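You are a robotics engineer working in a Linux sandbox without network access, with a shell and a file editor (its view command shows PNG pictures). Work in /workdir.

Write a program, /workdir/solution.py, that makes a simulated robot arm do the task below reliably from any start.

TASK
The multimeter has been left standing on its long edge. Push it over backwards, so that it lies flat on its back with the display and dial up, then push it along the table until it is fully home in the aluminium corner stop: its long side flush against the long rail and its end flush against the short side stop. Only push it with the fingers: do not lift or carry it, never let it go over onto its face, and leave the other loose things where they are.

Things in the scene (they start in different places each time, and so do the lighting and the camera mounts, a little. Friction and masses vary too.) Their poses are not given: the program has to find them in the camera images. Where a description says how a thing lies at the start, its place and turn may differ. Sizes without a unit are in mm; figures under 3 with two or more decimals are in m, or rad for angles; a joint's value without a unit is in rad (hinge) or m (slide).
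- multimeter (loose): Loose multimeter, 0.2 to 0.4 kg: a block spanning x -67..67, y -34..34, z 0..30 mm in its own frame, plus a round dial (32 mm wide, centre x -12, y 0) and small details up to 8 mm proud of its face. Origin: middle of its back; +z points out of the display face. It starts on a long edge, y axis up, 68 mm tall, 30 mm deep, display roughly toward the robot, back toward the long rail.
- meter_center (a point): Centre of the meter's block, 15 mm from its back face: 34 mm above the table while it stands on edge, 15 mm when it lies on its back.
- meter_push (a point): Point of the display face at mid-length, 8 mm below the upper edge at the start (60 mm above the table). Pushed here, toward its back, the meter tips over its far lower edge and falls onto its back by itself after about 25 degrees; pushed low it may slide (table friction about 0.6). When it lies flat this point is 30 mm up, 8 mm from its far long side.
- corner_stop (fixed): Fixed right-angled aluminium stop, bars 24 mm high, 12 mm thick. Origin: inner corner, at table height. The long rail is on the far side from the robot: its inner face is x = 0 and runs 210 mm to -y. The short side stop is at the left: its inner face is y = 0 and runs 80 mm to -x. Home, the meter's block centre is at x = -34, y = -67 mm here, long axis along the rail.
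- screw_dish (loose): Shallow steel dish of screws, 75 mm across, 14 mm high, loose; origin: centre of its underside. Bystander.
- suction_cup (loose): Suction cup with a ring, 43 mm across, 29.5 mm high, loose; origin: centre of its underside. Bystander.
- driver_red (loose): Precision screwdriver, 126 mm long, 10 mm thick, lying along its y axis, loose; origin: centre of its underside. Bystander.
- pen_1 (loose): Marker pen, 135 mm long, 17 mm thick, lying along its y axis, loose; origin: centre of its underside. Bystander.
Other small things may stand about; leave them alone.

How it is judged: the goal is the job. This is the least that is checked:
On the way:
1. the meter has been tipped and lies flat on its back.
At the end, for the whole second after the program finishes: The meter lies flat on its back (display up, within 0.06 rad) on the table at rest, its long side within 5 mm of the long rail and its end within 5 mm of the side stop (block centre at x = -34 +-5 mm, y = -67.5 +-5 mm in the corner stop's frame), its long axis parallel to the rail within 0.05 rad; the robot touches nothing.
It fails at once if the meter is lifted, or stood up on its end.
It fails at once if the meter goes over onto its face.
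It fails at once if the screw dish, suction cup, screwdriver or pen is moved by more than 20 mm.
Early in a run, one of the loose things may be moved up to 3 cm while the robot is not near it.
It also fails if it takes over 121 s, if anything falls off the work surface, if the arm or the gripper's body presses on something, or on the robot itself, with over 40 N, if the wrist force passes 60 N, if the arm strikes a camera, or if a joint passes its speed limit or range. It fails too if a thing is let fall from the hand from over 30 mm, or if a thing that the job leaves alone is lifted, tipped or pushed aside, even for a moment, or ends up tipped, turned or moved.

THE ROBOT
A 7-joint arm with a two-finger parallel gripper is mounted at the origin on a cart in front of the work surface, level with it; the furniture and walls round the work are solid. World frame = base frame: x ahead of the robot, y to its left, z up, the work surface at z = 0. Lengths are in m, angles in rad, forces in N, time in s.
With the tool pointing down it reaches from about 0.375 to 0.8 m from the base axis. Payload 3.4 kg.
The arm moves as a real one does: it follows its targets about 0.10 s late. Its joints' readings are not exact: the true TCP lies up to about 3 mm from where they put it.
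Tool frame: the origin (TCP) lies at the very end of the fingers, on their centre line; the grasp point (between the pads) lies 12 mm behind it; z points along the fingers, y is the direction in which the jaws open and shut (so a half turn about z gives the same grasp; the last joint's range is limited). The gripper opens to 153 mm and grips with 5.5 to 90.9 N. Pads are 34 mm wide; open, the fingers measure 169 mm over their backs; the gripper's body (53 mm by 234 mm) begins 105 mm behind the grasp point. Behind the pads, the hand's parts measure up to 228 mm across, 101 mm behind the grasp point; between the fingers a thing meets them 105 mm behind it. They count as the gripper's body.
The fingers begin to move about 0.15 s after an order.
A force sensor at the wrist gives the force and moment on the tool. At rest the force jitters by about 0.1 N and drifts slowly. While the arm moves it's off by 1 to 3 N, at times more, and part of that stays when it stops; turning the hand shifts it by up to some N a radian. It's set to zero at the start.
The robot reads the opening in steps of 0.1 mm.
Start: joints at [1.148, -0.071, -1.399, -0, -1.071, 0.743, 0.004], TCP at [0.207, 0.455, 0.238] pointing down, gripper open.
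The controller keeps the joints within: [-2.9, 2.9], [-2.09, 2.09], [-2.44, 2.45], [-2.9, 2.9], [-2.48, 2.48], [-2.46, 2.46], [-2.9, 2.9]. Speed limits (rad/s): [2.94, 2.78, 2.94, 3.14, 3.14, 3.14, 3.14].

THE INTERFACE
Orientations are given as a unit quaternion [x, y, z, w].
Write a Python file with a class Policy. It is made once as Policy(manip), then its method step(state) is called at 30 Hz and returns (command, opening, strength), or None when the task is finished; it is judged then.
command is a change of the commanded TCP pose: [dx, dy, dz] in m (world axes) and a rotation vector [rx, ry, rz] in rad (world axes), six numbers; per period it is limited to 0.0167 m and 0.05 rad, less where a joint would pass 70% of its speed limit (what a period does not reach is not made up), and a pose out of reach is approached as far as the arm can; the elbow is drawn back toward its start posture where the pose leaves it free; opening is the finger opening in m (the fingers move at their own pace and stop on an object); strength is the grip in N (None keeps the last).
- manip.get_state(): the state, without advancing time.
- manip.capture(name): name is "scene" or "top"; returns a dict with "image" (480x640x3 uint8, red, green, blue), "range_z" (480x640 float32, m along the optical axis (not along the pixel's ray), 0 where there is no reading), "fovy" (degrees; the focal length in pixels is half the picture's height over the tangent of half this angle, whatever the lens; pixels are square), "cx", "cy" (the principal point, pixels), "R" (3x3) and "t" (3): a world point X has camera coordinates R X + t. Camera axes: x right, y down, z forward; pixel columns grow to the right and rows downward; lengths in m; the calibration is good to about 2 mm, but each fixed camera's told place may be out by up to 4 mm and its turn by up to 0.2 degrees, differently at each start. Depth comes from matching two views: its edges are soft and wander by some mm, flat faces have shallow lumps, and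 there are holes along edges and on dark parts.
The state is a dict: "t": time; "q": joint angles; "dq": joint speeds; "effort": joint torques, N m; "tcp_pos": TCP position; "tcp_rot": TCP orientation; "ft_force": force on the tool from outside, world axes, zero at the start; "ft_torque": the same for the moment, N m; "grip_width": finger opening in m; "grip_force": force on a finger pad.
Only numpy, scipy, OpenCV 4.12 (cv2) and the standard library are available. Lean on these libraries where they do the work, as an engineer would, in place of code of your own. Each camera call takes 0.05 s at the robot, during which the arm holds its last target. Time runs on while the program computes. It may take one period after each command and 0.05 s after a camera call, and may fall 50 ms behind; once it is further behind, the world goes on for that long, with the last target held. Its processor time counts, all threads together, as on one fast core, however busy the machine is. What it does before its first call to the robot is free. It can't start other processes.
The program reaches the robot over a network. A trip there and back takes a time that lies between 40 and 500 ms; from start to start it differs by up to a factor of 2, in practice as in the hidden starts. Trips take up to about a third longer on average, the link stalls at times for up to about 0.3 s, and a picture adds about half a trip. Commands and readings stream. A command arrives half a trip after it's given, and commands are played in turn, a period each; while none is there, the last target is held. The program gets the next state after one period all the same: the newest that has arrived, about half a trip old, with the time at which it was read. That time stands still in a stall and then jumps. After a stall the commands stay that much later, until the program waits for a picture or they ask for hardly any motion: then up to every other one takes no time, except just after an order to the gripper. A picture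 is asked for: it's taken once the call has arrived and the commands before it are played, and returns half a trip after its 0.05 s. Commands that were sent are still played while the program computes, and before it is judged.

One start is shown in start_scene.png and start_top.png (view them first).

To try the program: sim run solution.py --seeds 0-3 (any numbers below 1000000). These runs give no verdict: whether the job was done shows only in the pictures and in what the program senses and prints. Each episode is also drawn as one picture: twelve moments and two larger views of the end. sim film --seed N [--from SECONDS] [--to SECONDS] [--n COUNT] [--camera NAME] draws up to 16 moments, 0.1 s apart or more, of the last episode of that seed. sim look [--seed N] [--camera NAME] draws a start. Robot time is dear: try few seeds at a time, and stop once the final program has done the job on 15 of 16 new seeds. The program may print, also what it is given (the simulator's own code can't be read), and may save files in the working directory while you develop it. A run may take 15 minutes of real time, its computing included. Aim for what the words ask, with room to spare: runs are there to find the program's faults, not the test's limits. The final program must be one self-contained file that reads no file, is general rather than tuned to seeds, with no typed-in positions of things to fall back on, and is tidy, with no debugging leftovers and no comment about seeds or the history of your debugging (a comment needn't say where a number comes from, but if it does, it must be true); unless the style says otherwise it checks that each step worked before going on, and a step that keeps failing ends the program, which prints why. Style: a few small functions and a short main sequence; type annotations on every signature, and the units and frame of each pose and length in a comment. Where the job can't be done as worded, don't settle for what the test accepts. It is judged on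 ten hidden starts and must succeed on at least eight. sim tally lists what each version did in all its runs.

View /workdir/start_scene.png

View /workdir/start_top.png

```bash
cd /workdir; ls -la; sim --help; sim run --help; sim look --help; sim film --help; nproc; python3 -c "import matplotlib; print(1)"
```

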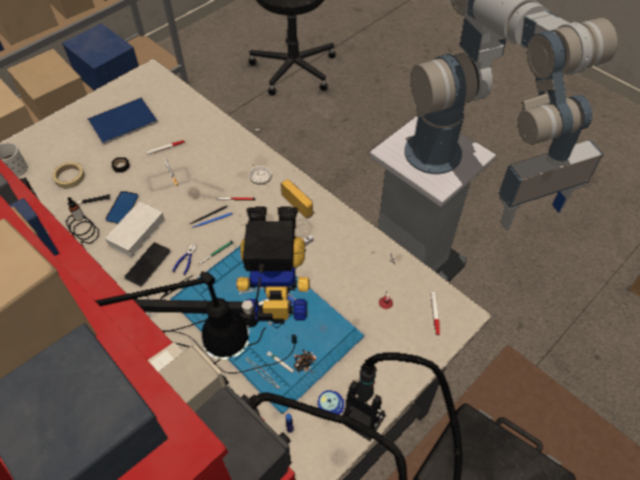

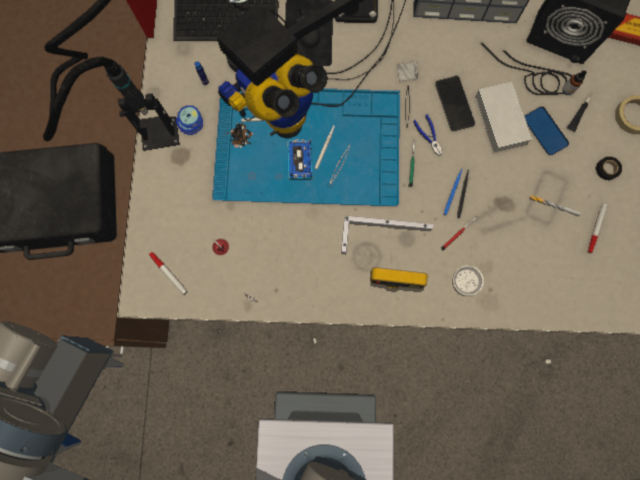

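```text
total 732
drwxr-xr-x  3 agent agent   4096 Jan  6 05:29 .
drwxr-xr-x 23 root  root    4096 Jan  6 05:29 ..
drwxr-xr-x  2 agent agent   4096 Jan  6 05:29 pics
-rw-r--r--  1 agent agent 379769 Jan  1  1970 start_scene.png
-rw-r--r--  1 agent agent 352467 Jan  1  1970 start_top.png
usage: sim [-h] {run,look,film,tally} ...

positional arguments:
  {run,look,film,tally}

options:
  -h, --help            show this help message and exit
usage: sim run [-h] [--seeds SEEDS] [--film] program

positional arguments:
  program

options:
  -h, --help     show this help message and exit
  --seeds SEEDS
  --film
usage: sim look [-h] [--seed SEED] [--camera CAMERA]

options:
  -h, --help       show this help message and exit
  --seed SEED
  --camera CAMERA
usage: sim film [-h] [--seed SEED] [--from START] [--to STOP] [--n N]
                [--camera CAMERA]

options:
  -h, --help       show this help message and exit
  --seed SEED
  --from START
  --to STOP
  --n N
  --camera CAMERA
4
Traceback (most recent call last):
  File "<string>", line 1, in <module>
    import matplotlib; print(1)
    ^^^^^^^^^^^^^^^^^
ModuleNotFoundError: No module named 'matplotlib'
```

```bash
cd /workdir; mkdir -p dev; cat > dev/grab.py <<'E'
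import numpy as np, pickle, time, os
class Policy:
    def __init__(s,m):
        s.m=m
    def step(s,st):
        d={'st':st}
        for n in ('top','scene'):
            d[n]=[s.m.capture(n) for i in range(3)]
        print(st, s.m.get_state()['t'])
        k=len([f for f in os.listdir('/workdir/dev') if f.startswith('cap')])
        pickle.dump(d,open('/workdir/dev/cap%d_%d.pkl'%(k,os.getpid()),'wb'))
        return None
E
time sim run dev/grab.py --seeds 0-5; ls dev pics; sim tally
```

```text
seed 0: ran (5.5 s)
  peaks (forces smoothed over 0.04 s; joint_speed as a share of its limit): {'wrist_N': 0.03, 'joint_speed': 0.0}
  printed:
    {'t': 0.0, 'q': array([ 1.14768200e+00, -7.04882540e-02, -1.39858255e+00,  8.34277483e-05,
           -1.07124113e+00,  7.42737895e-01,  3.73401469e-03]), 'dq': array([-0.00249627, -0.00097182, -0.00174093, -0.00016248,  0.00136396,
            0.00408343,  0.00029183]), 'effort': array([-8.59120183e-03, -3.72728856e+01,  4.32614283e+01, -1.71827953e+00,
            3.26549767e+00,  1.50178266e-02,  8.77485946e-03]), 'tcp_pos': array([0.20691939, 0.45506999, 0.23831776]), 'tcp_rot': array([-5.41301324e-01,  8.40828649e-01, -9.68811974e-05, -2.23635394e-04]), 'ft_force': array([0., 0., 0.]), 'ft_torque': array([-0.00420606, -0.00272063, -0.00632658]), 'grip_force': 0.0, 'grip_width': 0.1529} 3.9333
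seed 1: ran (4.11 s)
  peaks (forces smoothed over 0.04 s; joint_speed as a share of its limit): {'wrist_N': 0.03, 'joint_speed': 0.0}
  printed:
    {'t': 0.0, 'q': array([ 1.14770381e+00, -7.04682622e-02, -1.39861297e+00,  6.17139024e-05,
           -1.07123497e+00,  7.42795595e-01,  3.69089696e-03]), 'dq': array([-2.14190411e-03, -7.18618552e-05,  2.88245426e-03,  1.93393113e-03,
            1.66814708e-03,  2.24399450e-03,  9.86094171e-04]), 'effort': array([-7.31588998e-03, -3.72633961e+01,  4.32659903e+01, -1.70698331e+00,
            3.27395082e+00,  1.86624715e-02,  8.62627892e-03]), 'tcp_pos': array([0.20690613, 0.45504138, 0.23829272]), 'tcp_rot': array([-5.41326419e-01,  8.40812478e-01, -1.33470628e-04, -2.60658544e-04]), 'ft_force': array([0., 0., 0.]), 'ft_torque': array([ 0.00624313, -0.01428399,  0.00422606]), 'grip_force': 0.0, 'grip_width': 0.1529} 2.675
seed 2: ran (5.08 s)
  peaks (forces smoothed over 0.04 s; joint_speed as a share of its limit): {'wrist_N': 0.03, 'joint_speed': 0.0}
  printed:
    {'t': 0.0, 'q': array([ 1.14773318e+00, -7.04675155e-02, -1.39859894e+00,  8.13934962e-05,
           -1.07125870e+00,  7.42813096e-01,  3.70543494e-03]), 'dq': array([ 0.00143767,  0.00089501,  0.00171827, -0.00192915,  0.001369  ,
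            0.00100751,  0.00023701]), 'effort': array([-8.76239660e-03, -3.72721064e+01,  4.32518074e+01, -1.71838304e+00,
            3.26809743e+00,  1.56618676e-02, -1.48956898e-03]), 'tcp_pos': array([0.20687882, 0.4550398 , 0.23829725]), 'tcp_rot': array([-5.41334640e-01,  8.40807179e-01, -1.33074129e-04, -2.77577998e-04]), 'ft_force': array([0., 0., 0.]), 'ft_torque': array([ 0.00157231,  0.00820284, -0.00446758]), 'grip_force': 0.0, 'grip_width': 0.1529} 3.5917
seed 3: ran (4.01 s)
  peaks (forces smoothed over 0.04 s; joint_speed as a share of its limit): {'wrist_N': 0.03, 'joint_speed': 0.0}
  printed:
    {'t': 0.0, 'q': array([ 1.14771202e+00, -7.04714406e-02, -1.39862073e+00,  7.89144437e-05,
           -1.07120561e+00,  7.42784101e-01,  3.71231364e-03]), 'dq': array([ 1.72733812e-04,  1.37328136e-03, -2.12208441e-04, -1.36492543e-03,
            1.94948649e-04, -1.06991380e-03, -7.90094985e-05]), 'effort': array([ 8.71951184e-04, -3.72680540e+01,  4.32567618e+01, -1.72704938e+00,
            3.26785072e+00,  2.11698297e-02,  1.06067847e-02]), 'tcp_pos': array([0.20690123, 0.45506087, 0.23829283]), 'tcp_rot': array([-5.41322606e-01,  8.40814938e-01, -1.16597682e-04, -2.49987814e-04]), 'ft_force': array([0., 0., 0.]), 'ft_torque': array([-0.00415507, -0.0057763 , -0.00883297]), 'grip_force': 0.0, 'grip_width': 0.1529} 2.5667
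seed 4: ran (4.54 s)
  peaks (forces smoothed over 0.04 s; joint_speed as a share of its limit): {'wrist_N': 0.03, 'joint_speed': 0.0}
  printed:
    {'t': 0.0, 'q': array([ 1.14770896e+00, -7.04673438e-02, -1.39860510e+00,  9.64060328e-05,
           -1.07123042e+00,  7.42782614e-01,  3.66497519e-03]), 'dq': array([-7.73602504e-04, -1.04432789e-03, -8.46503297e-04,  4.09044954e-04,
            1.12436367e-03, -8.08687725e-05, -8.52926334e-05]), 'effort': array([-5.35691351e-03, -3.72797863e+01,  4.32532940e+01, -1.71664277e+00,
            3.26353381e+00,  2.81546424e-02, -3.78840674e-03]), 'tcp_pos': array([0.20689251, 0.4550585 , 0.23829644]), 'tcp_rot': array([-5.41342988e-01,  8.40801814e-01, -1.12680412e-04, -2.59557454e-04]), 'ft_force': array([0., 0., 0.]), 'ft_torque': array([ 0.01640651, -0.01178384,  0.01761871]), 'grip_force': 0.0, 'grip_width': 0.1529} 3.1
seed 5: ran (5.46 s)
  peaks (forces smoothed over 0.04 s; joint_speed as a share of its limit): {'wrist_N': 0.03, 'joint_speed': 0.0}
  printed:
    {'t': 0.0, 'q': array([ 1.14771366e+00, -7.04904745e-02, -1.39861077e+00,  4.56478771e-05,
           -1.07122627e+00,  7.42755204e-01,  3.65836810e-03]), 'dq': array([-0.00126156, -0.0021163 ,  0.00100293, -0.00020025,  0.00126312,
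           -0.0026518 , -0.0014903 ]), 'effort': array([-1.39885377e-03, -3.72820912e+01,  4.32619913e+01, -1.73141736e+00,
            3.26182140e+00,  1.33051579e-02,  1.26473937e-02]), 'tcp_pos': array([0.20691769, 0.45506001, 0.23830593]), 'tcp_rot': array([-5.41342615e-01,  8.40802062e-01, -1.20001969e-04, -2.25590303e-04]), 'ft_force': array([0., 0., 0.]), 'ft_torque': array([-0.00138654,  0.00371133,  0.00594929]), 'grip_force': 0.0, 'grip_width': 0.1529} 3.85
6 run
dev:
cap0_878.pkl
cap1_876.pkl
cap2_879.pkl
cap3_877.pkl
cap4_911.pkl
cap5_914.pkl
grab.py

pics:
version 1, dev/grab.py: 6 runs, on seeds 0-5; peak wrist force 0 N, highest fall 0 mm, largest shift of a thing to be left alone 0 mm
The program as it stands hasn't run.

real	0m15.575s
user	0m0.025s
sys	0m0.000s
```

```bash
cd /workdir; cat > dev/view.py <<'E'
import pickle,glob,numpy as np,cv2
np.set_printoptions(precision=4,suppress=True)
rows=[];tops=[]
def cloud(c):
    f=240/np.tan(np.radians(c['fovy'])/2)
    v,u=np.mgrid[:480,:640]
    z=c['range_z']
    P=np.dstack([(u-c['cx'])/f*z,(v-c['cy'])/f*z,z])
    return (P-c['t'])@c['R']
for fn in sorted(glob.glob('dev/cap*.pkl')):
    d=pickle.load(open(fn,'rb'))
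    for n in ('top','scene'):
        c=d[n][0]; print(n,c['fovy'],c['cx'],c['cy'],-c['R'].T@c['t'],c['R'][2])
    c=d['top'][0]
    W=cloud(c)
    h=np.clip((W[...,2]+0.01)/0.09*255,0,255).astype(np.uint8)
    h=cv2.applyColorMap(h,cv2.COLORMAP_TURBO);h[c['range_z']==0]=0
    sl=np.s_[170:340,270:530]
    rows.append(cv2.resize(np.hstack([c['image'][...,::-1][sl],h[sl]]),None,fx=3,fy=3,interpolation=cv2.INTER_CUBIC))
    tops.append(np.hstack([c['image'][...,::-1],d['scene'][0]['image'][...,::-1]]))
cv2.imwrite('dev/a.png',np.vstack(rows[:3]));cv2.imwrite('dev/b.png',np.vstack(rows[3:6]));cv2.imwrite('dev/c.png',np.vstack(tops[1:4]))
E
python3 dev/view.py
```

View /workdir/dev/a.png

View /workdir/dev/b.png

View /workdir/dev/c.png

```text
top 47.00323754148267 326.7440029228234 240.85936253967483 [0.302  0.0043 1.3727] [ 0.1838  0.0039 -0.983 ]
scene 42.81278585916454 321.8011910588018 231.46405607024624 [1.3239 0.7642 1.5404] [-0.4248 -0.4126 -0.8058]
top 47.00323754148267 326.7440029228234 240.85936253967483 [0.302  0.0114 1.3507] [ 0.1768 -0.008  -0.9842]
scene 42.81278585916454 321.8011910588018 231.46405607024624 [1.3343 0.7727 1.5303] [-0.4154 -0.4134 -0.8103]
top 47.00323754148267 326.7440029228234 240.85936253967483 [0.2865 0.0048 1.3774] [ 0.1951  0.0023 -0.9808]
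scene 42.81278585916454 321.8011910588018 231.46405607024624 [1.315  0.753  1.5363] [-0.4181 -0.4153 -0.8079]
top 47.00323754148267 326.7440029228234 240.85936253967483 [0.2997 0.0228 1.3536] [ 0.201  -0.0018 -0.9796]
scene 42.81278585916454 321.8011910588018 231.46405607024624 [1.319  0.7549 1.5257] [-0.432  -0.4157 -0.8004]
top 47.00323754148267 326.7440029228234 240.85936253967483 [0.3038 0.0099 1.3482] [ 0.2026 -0.0093 -0.9792]
scene 42.81278585916454 321.8011910588018 231.46405607024624 [1.3306 0.7756 1.5502] [-0.4146 -0.4205 -0.807 ]
top 47.00323754148267 326.7440029228234 240.85936253967483 [0.2776 0.0104 1.3776] [ 0.2075 -0.0041 -0.9782]
scene 42.81278585916454 321.8011910588018 231.46405607024624 [1.325  0.7813 1.5278] [-0.4163 -0.4272 -0.8026]
```

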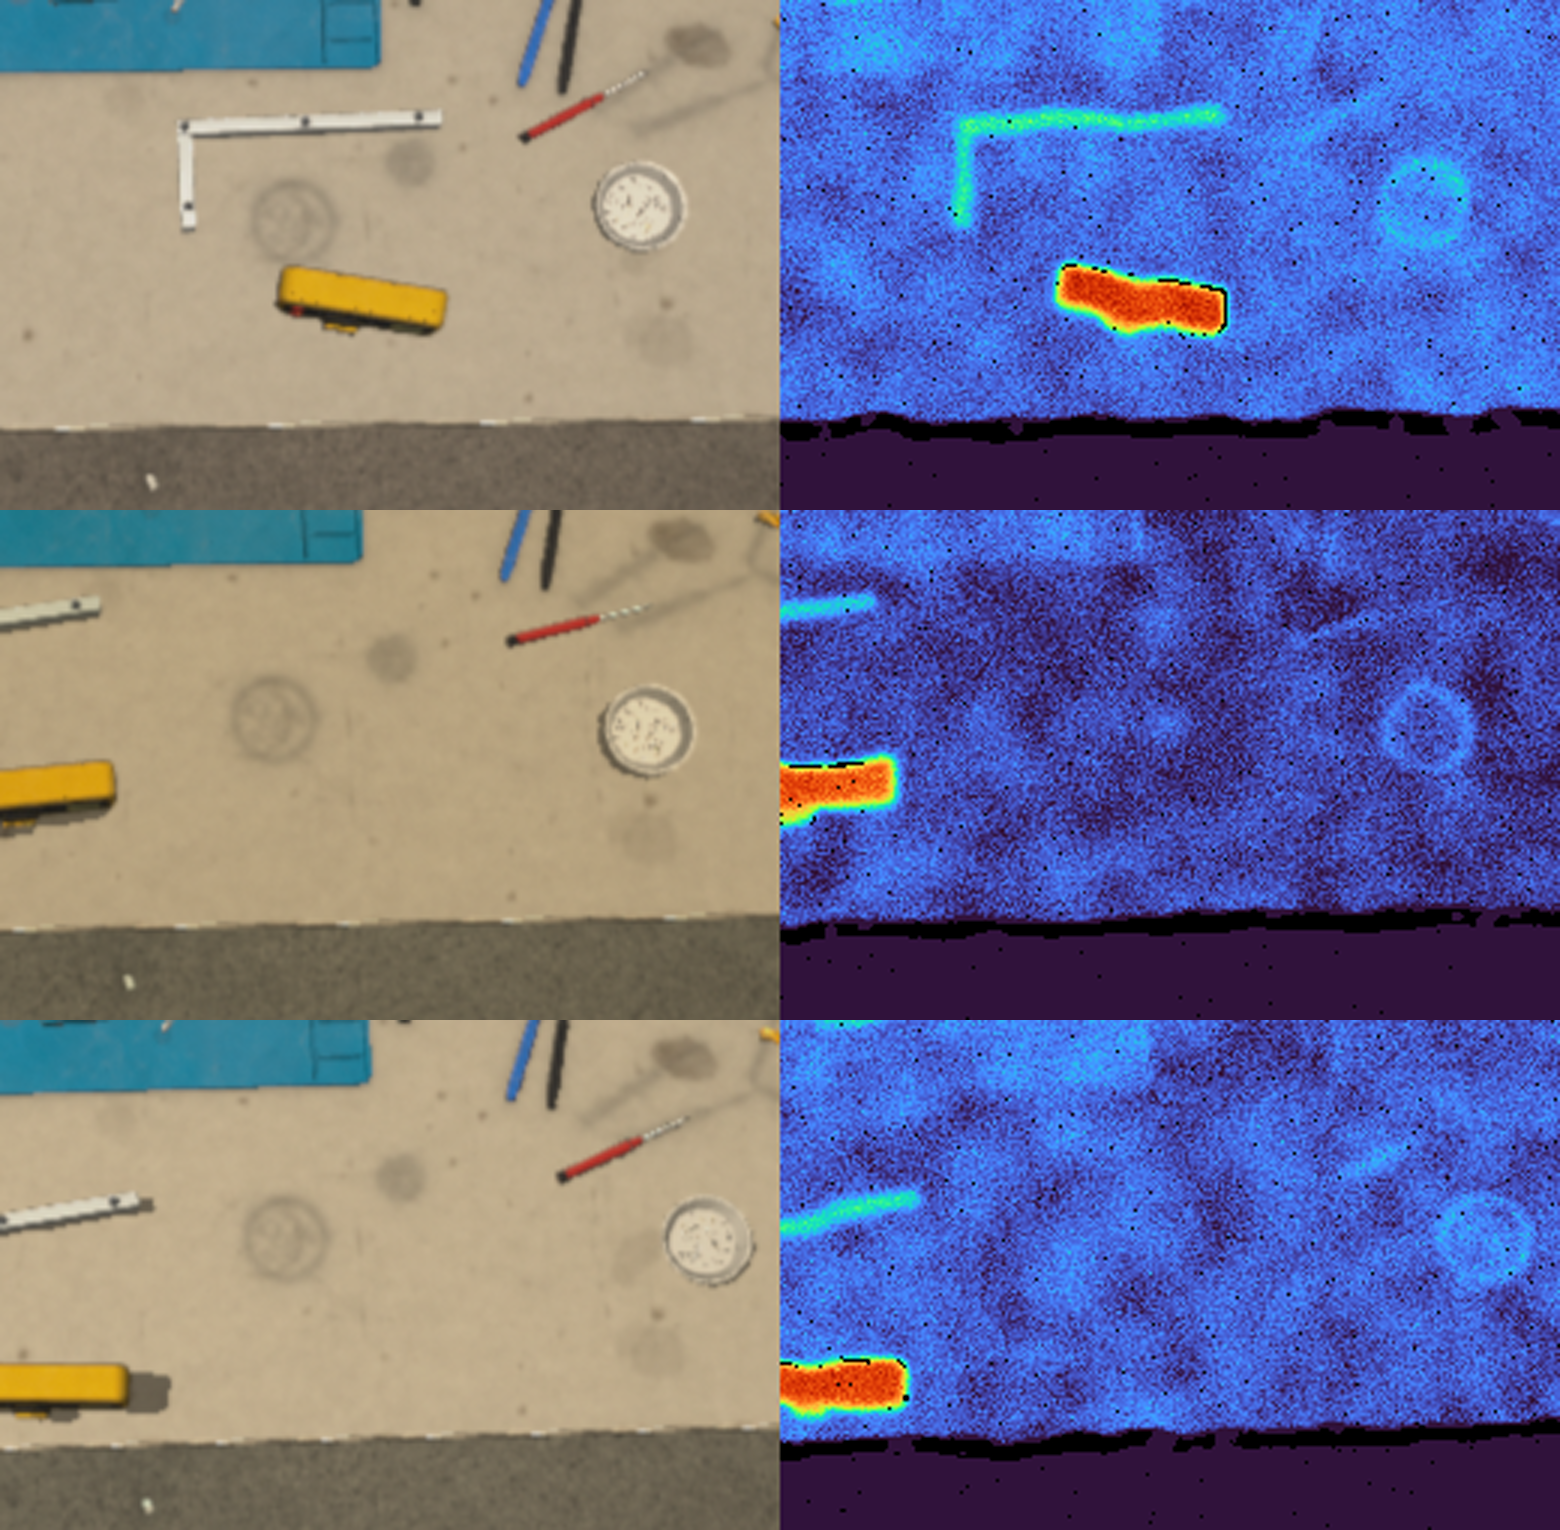

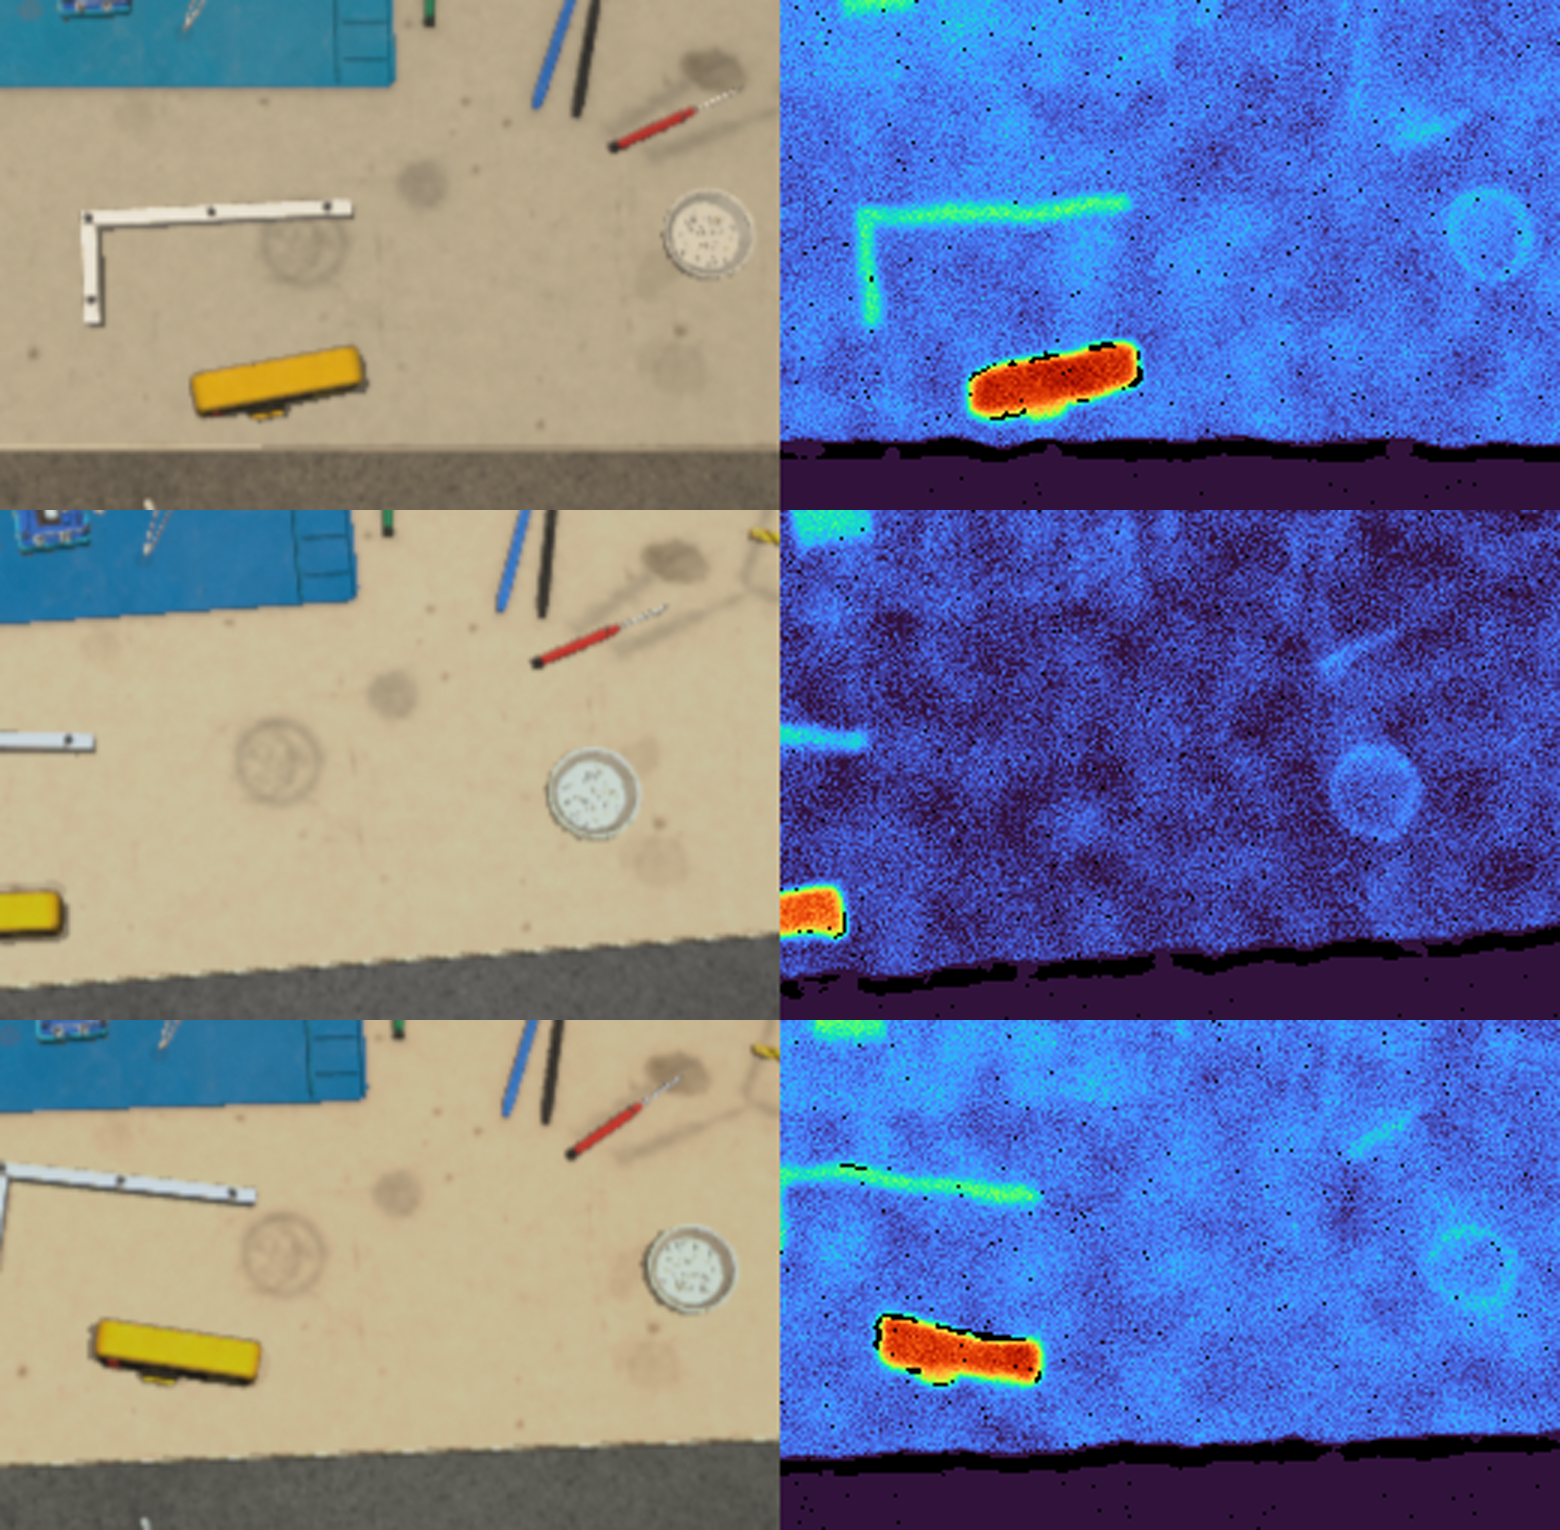

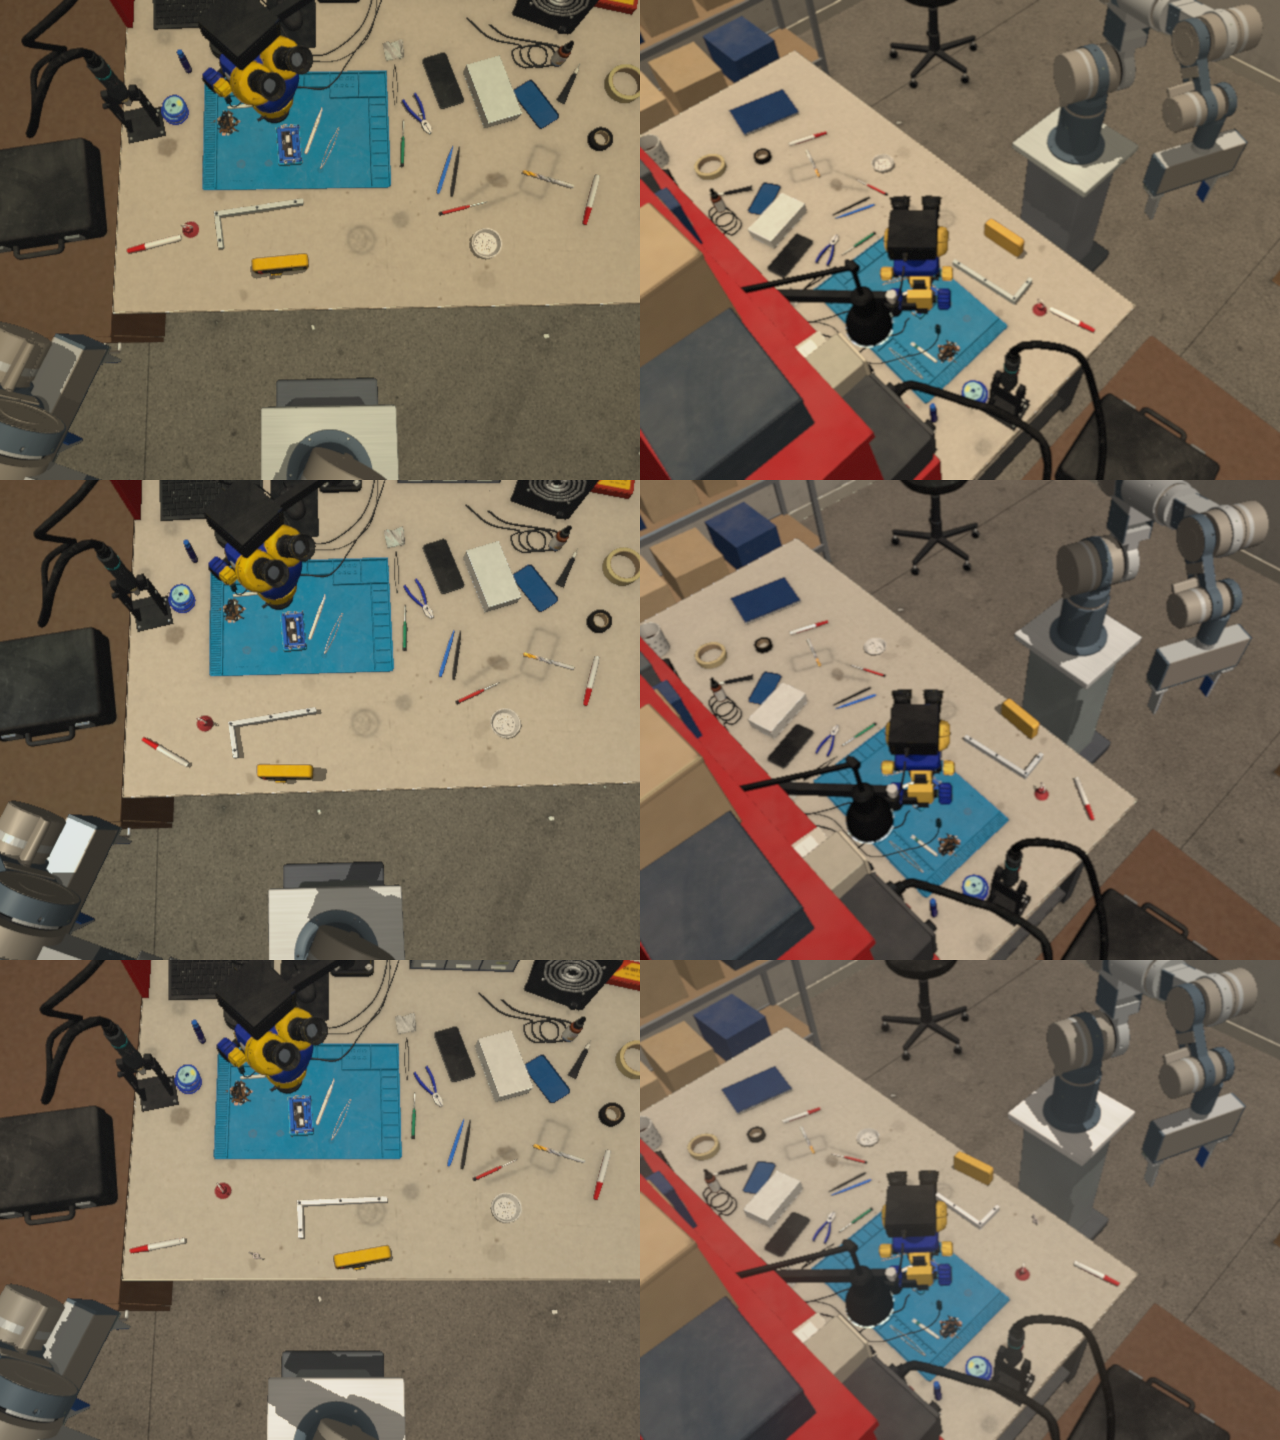

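```bash
cd /workdir; cat > dev/v2.py <<'E'
exec(open('dev/view.py').read().split('for fn')[0])
from scipy import ndimage as ni
for fn in sorted(glob.glob('dev/cap*.pkl')):
    d=pickle.load(open(fn,'rb')); c=d['top'][0]; W=cloud(c); ok=c['range_z']>0
    hsv=cv2.cvtColor(c['image'],cv2.COLOR_RGB2HSV)
    m=ok&(W[...,2]>.05)&(W[...,2]<.09)&(hsv[...,1]>170)&(hsv[...,0]<35)&(hsv[...,0]>12)&(W[...,0]<.6)
    t=ok&(abs(W[...,2])<.015)&(W[...,0]>.3)&(W[...,0]<.6)&(abs(W[...,1])<.3)
    print(np.median(W[m],0),np.median(hsv[m],0),'table',np.median(W[t][:,2]),W[t][:,2].std(),W[t][:,0].min(),np.median(hsv[t],0))
    z=[x['range_z'][t] for x in d['top']];g=(z[1]>0); print('  frame diff',np.std((z[0]-z[1])[g]), np.std(ni.uniform_filter(np.clip(d['top'][0]['range_z']-d['top'][1]['range_z'],-.01,.01),7)[t]))
    for lo,hi in((.1,.2),(.2,.3),(.3,.4),(.4,.7)):
        k=ok&(W[...,2]>lo)&(W[...,2]<hi)&(W[...,0]>.42)&(abs(W[...,1])<.45)
        if k.any(): p=W[k];print('   ',lo,p[np.argsort(p[:,0])[5]])
E
python3 dev/v2.py; time sim look --seed 10 --camera top; ls pics
```

```text
[ 0.4763 -0.1412  0.0658] [ 22. 225. 220.] table 0.0008210745938912969 0.0036755086668960974 0.38211463800612566 [ 18.  60. 187.]
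  frame diff 0.004508212 0.0015599765
    0.1 [0.792  0.1145 0.1845]
    0.2 [0.7644 0.1204 0.2998]
    0.3 [0.7499 0.0805 0.3887]
    0.4 [0.7367 0.0999 0.4226]
[0.4847 0.1167 0.0621] [ 21. 232. 216.] table -0.0031787626062119885 0.003766463951578995 0.37985384540058315 [ 19.  77. 183.]
  frame diff 0.0044873315 0.0016481101
    0.1 [0.7885 0.1269 0.1949]
    0.2 [0.7607 0.1172 0.2916]
    0.3 [0.7469 0.0891 0.3866]
    0.4 [0.7374 0.0966 0.4073]
[0.43   0.1085 0.0652] [ 22. 230. 223.] table -5.6172766205467674e-05 0.004083212930518802 0.38258338913750595 [ 19.  68. 193.]
  frame diff 0.0046415688 0.0017140071
    0.1 [0.7912 0.1199 0.1976]
    0.2 [0.7688 0.1048 0.2862]
    0.3 [0.7557 0.1159 0.3915]
    0.4 [0.7418 0.0922 0.4194]
[ 0.4318 -0.0585  0.0694] [ 22. 226. 218.] table 0.0027784119882693454 0.0038339992757328626 0.3858341926940922 [ 19.  63. 186.]
  frame diff 0.004457609 0.0016331237
    0.1 [0.7921 0.1198 0.1972]
    0.2 [0.7692 0.11   0.2921]
    0.3 [0.7498 0.0941 0.3728]
    0.4 [0.7362 0.0947 0.4154]
[0.4304 0.159  0.0605] [ 27. 227. 203.] table -0.004788780879199458 0.00429824207715841 0.37702250172619556 [ 21.  62. 203.]
  frame diff 0.004503262 0.0016338264
    0.1 [0.7811 0.1235 0.1943]
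    0.2 [0.7585 0.1026 0.2939]
    0.3 [0.7444 0.1127 0.3942]
    0.4 [0.7366 0.0912 0.4078]
[0.4598 0.0051 0.0659] [ 27. 228. 201.] table 0.002431207625381923 0.0037172152970886153 0.38161579550829294 [ 22.  68. 201.]
  frame diff 0.00458341 0.0016209534
    0.1 [0.7863 0.1087 0.1848]
    0.2 [0.7669 0.1181 0.295 ]
    0.3 [0.7463 0.0903 0.3981]
    0.4 [0.7379 0.1    0.4165]
picture: /workdir/pics/look_1.png
look_1.png

real	0m1.736s
user	0m0.023s
sys	0m0.004s
```

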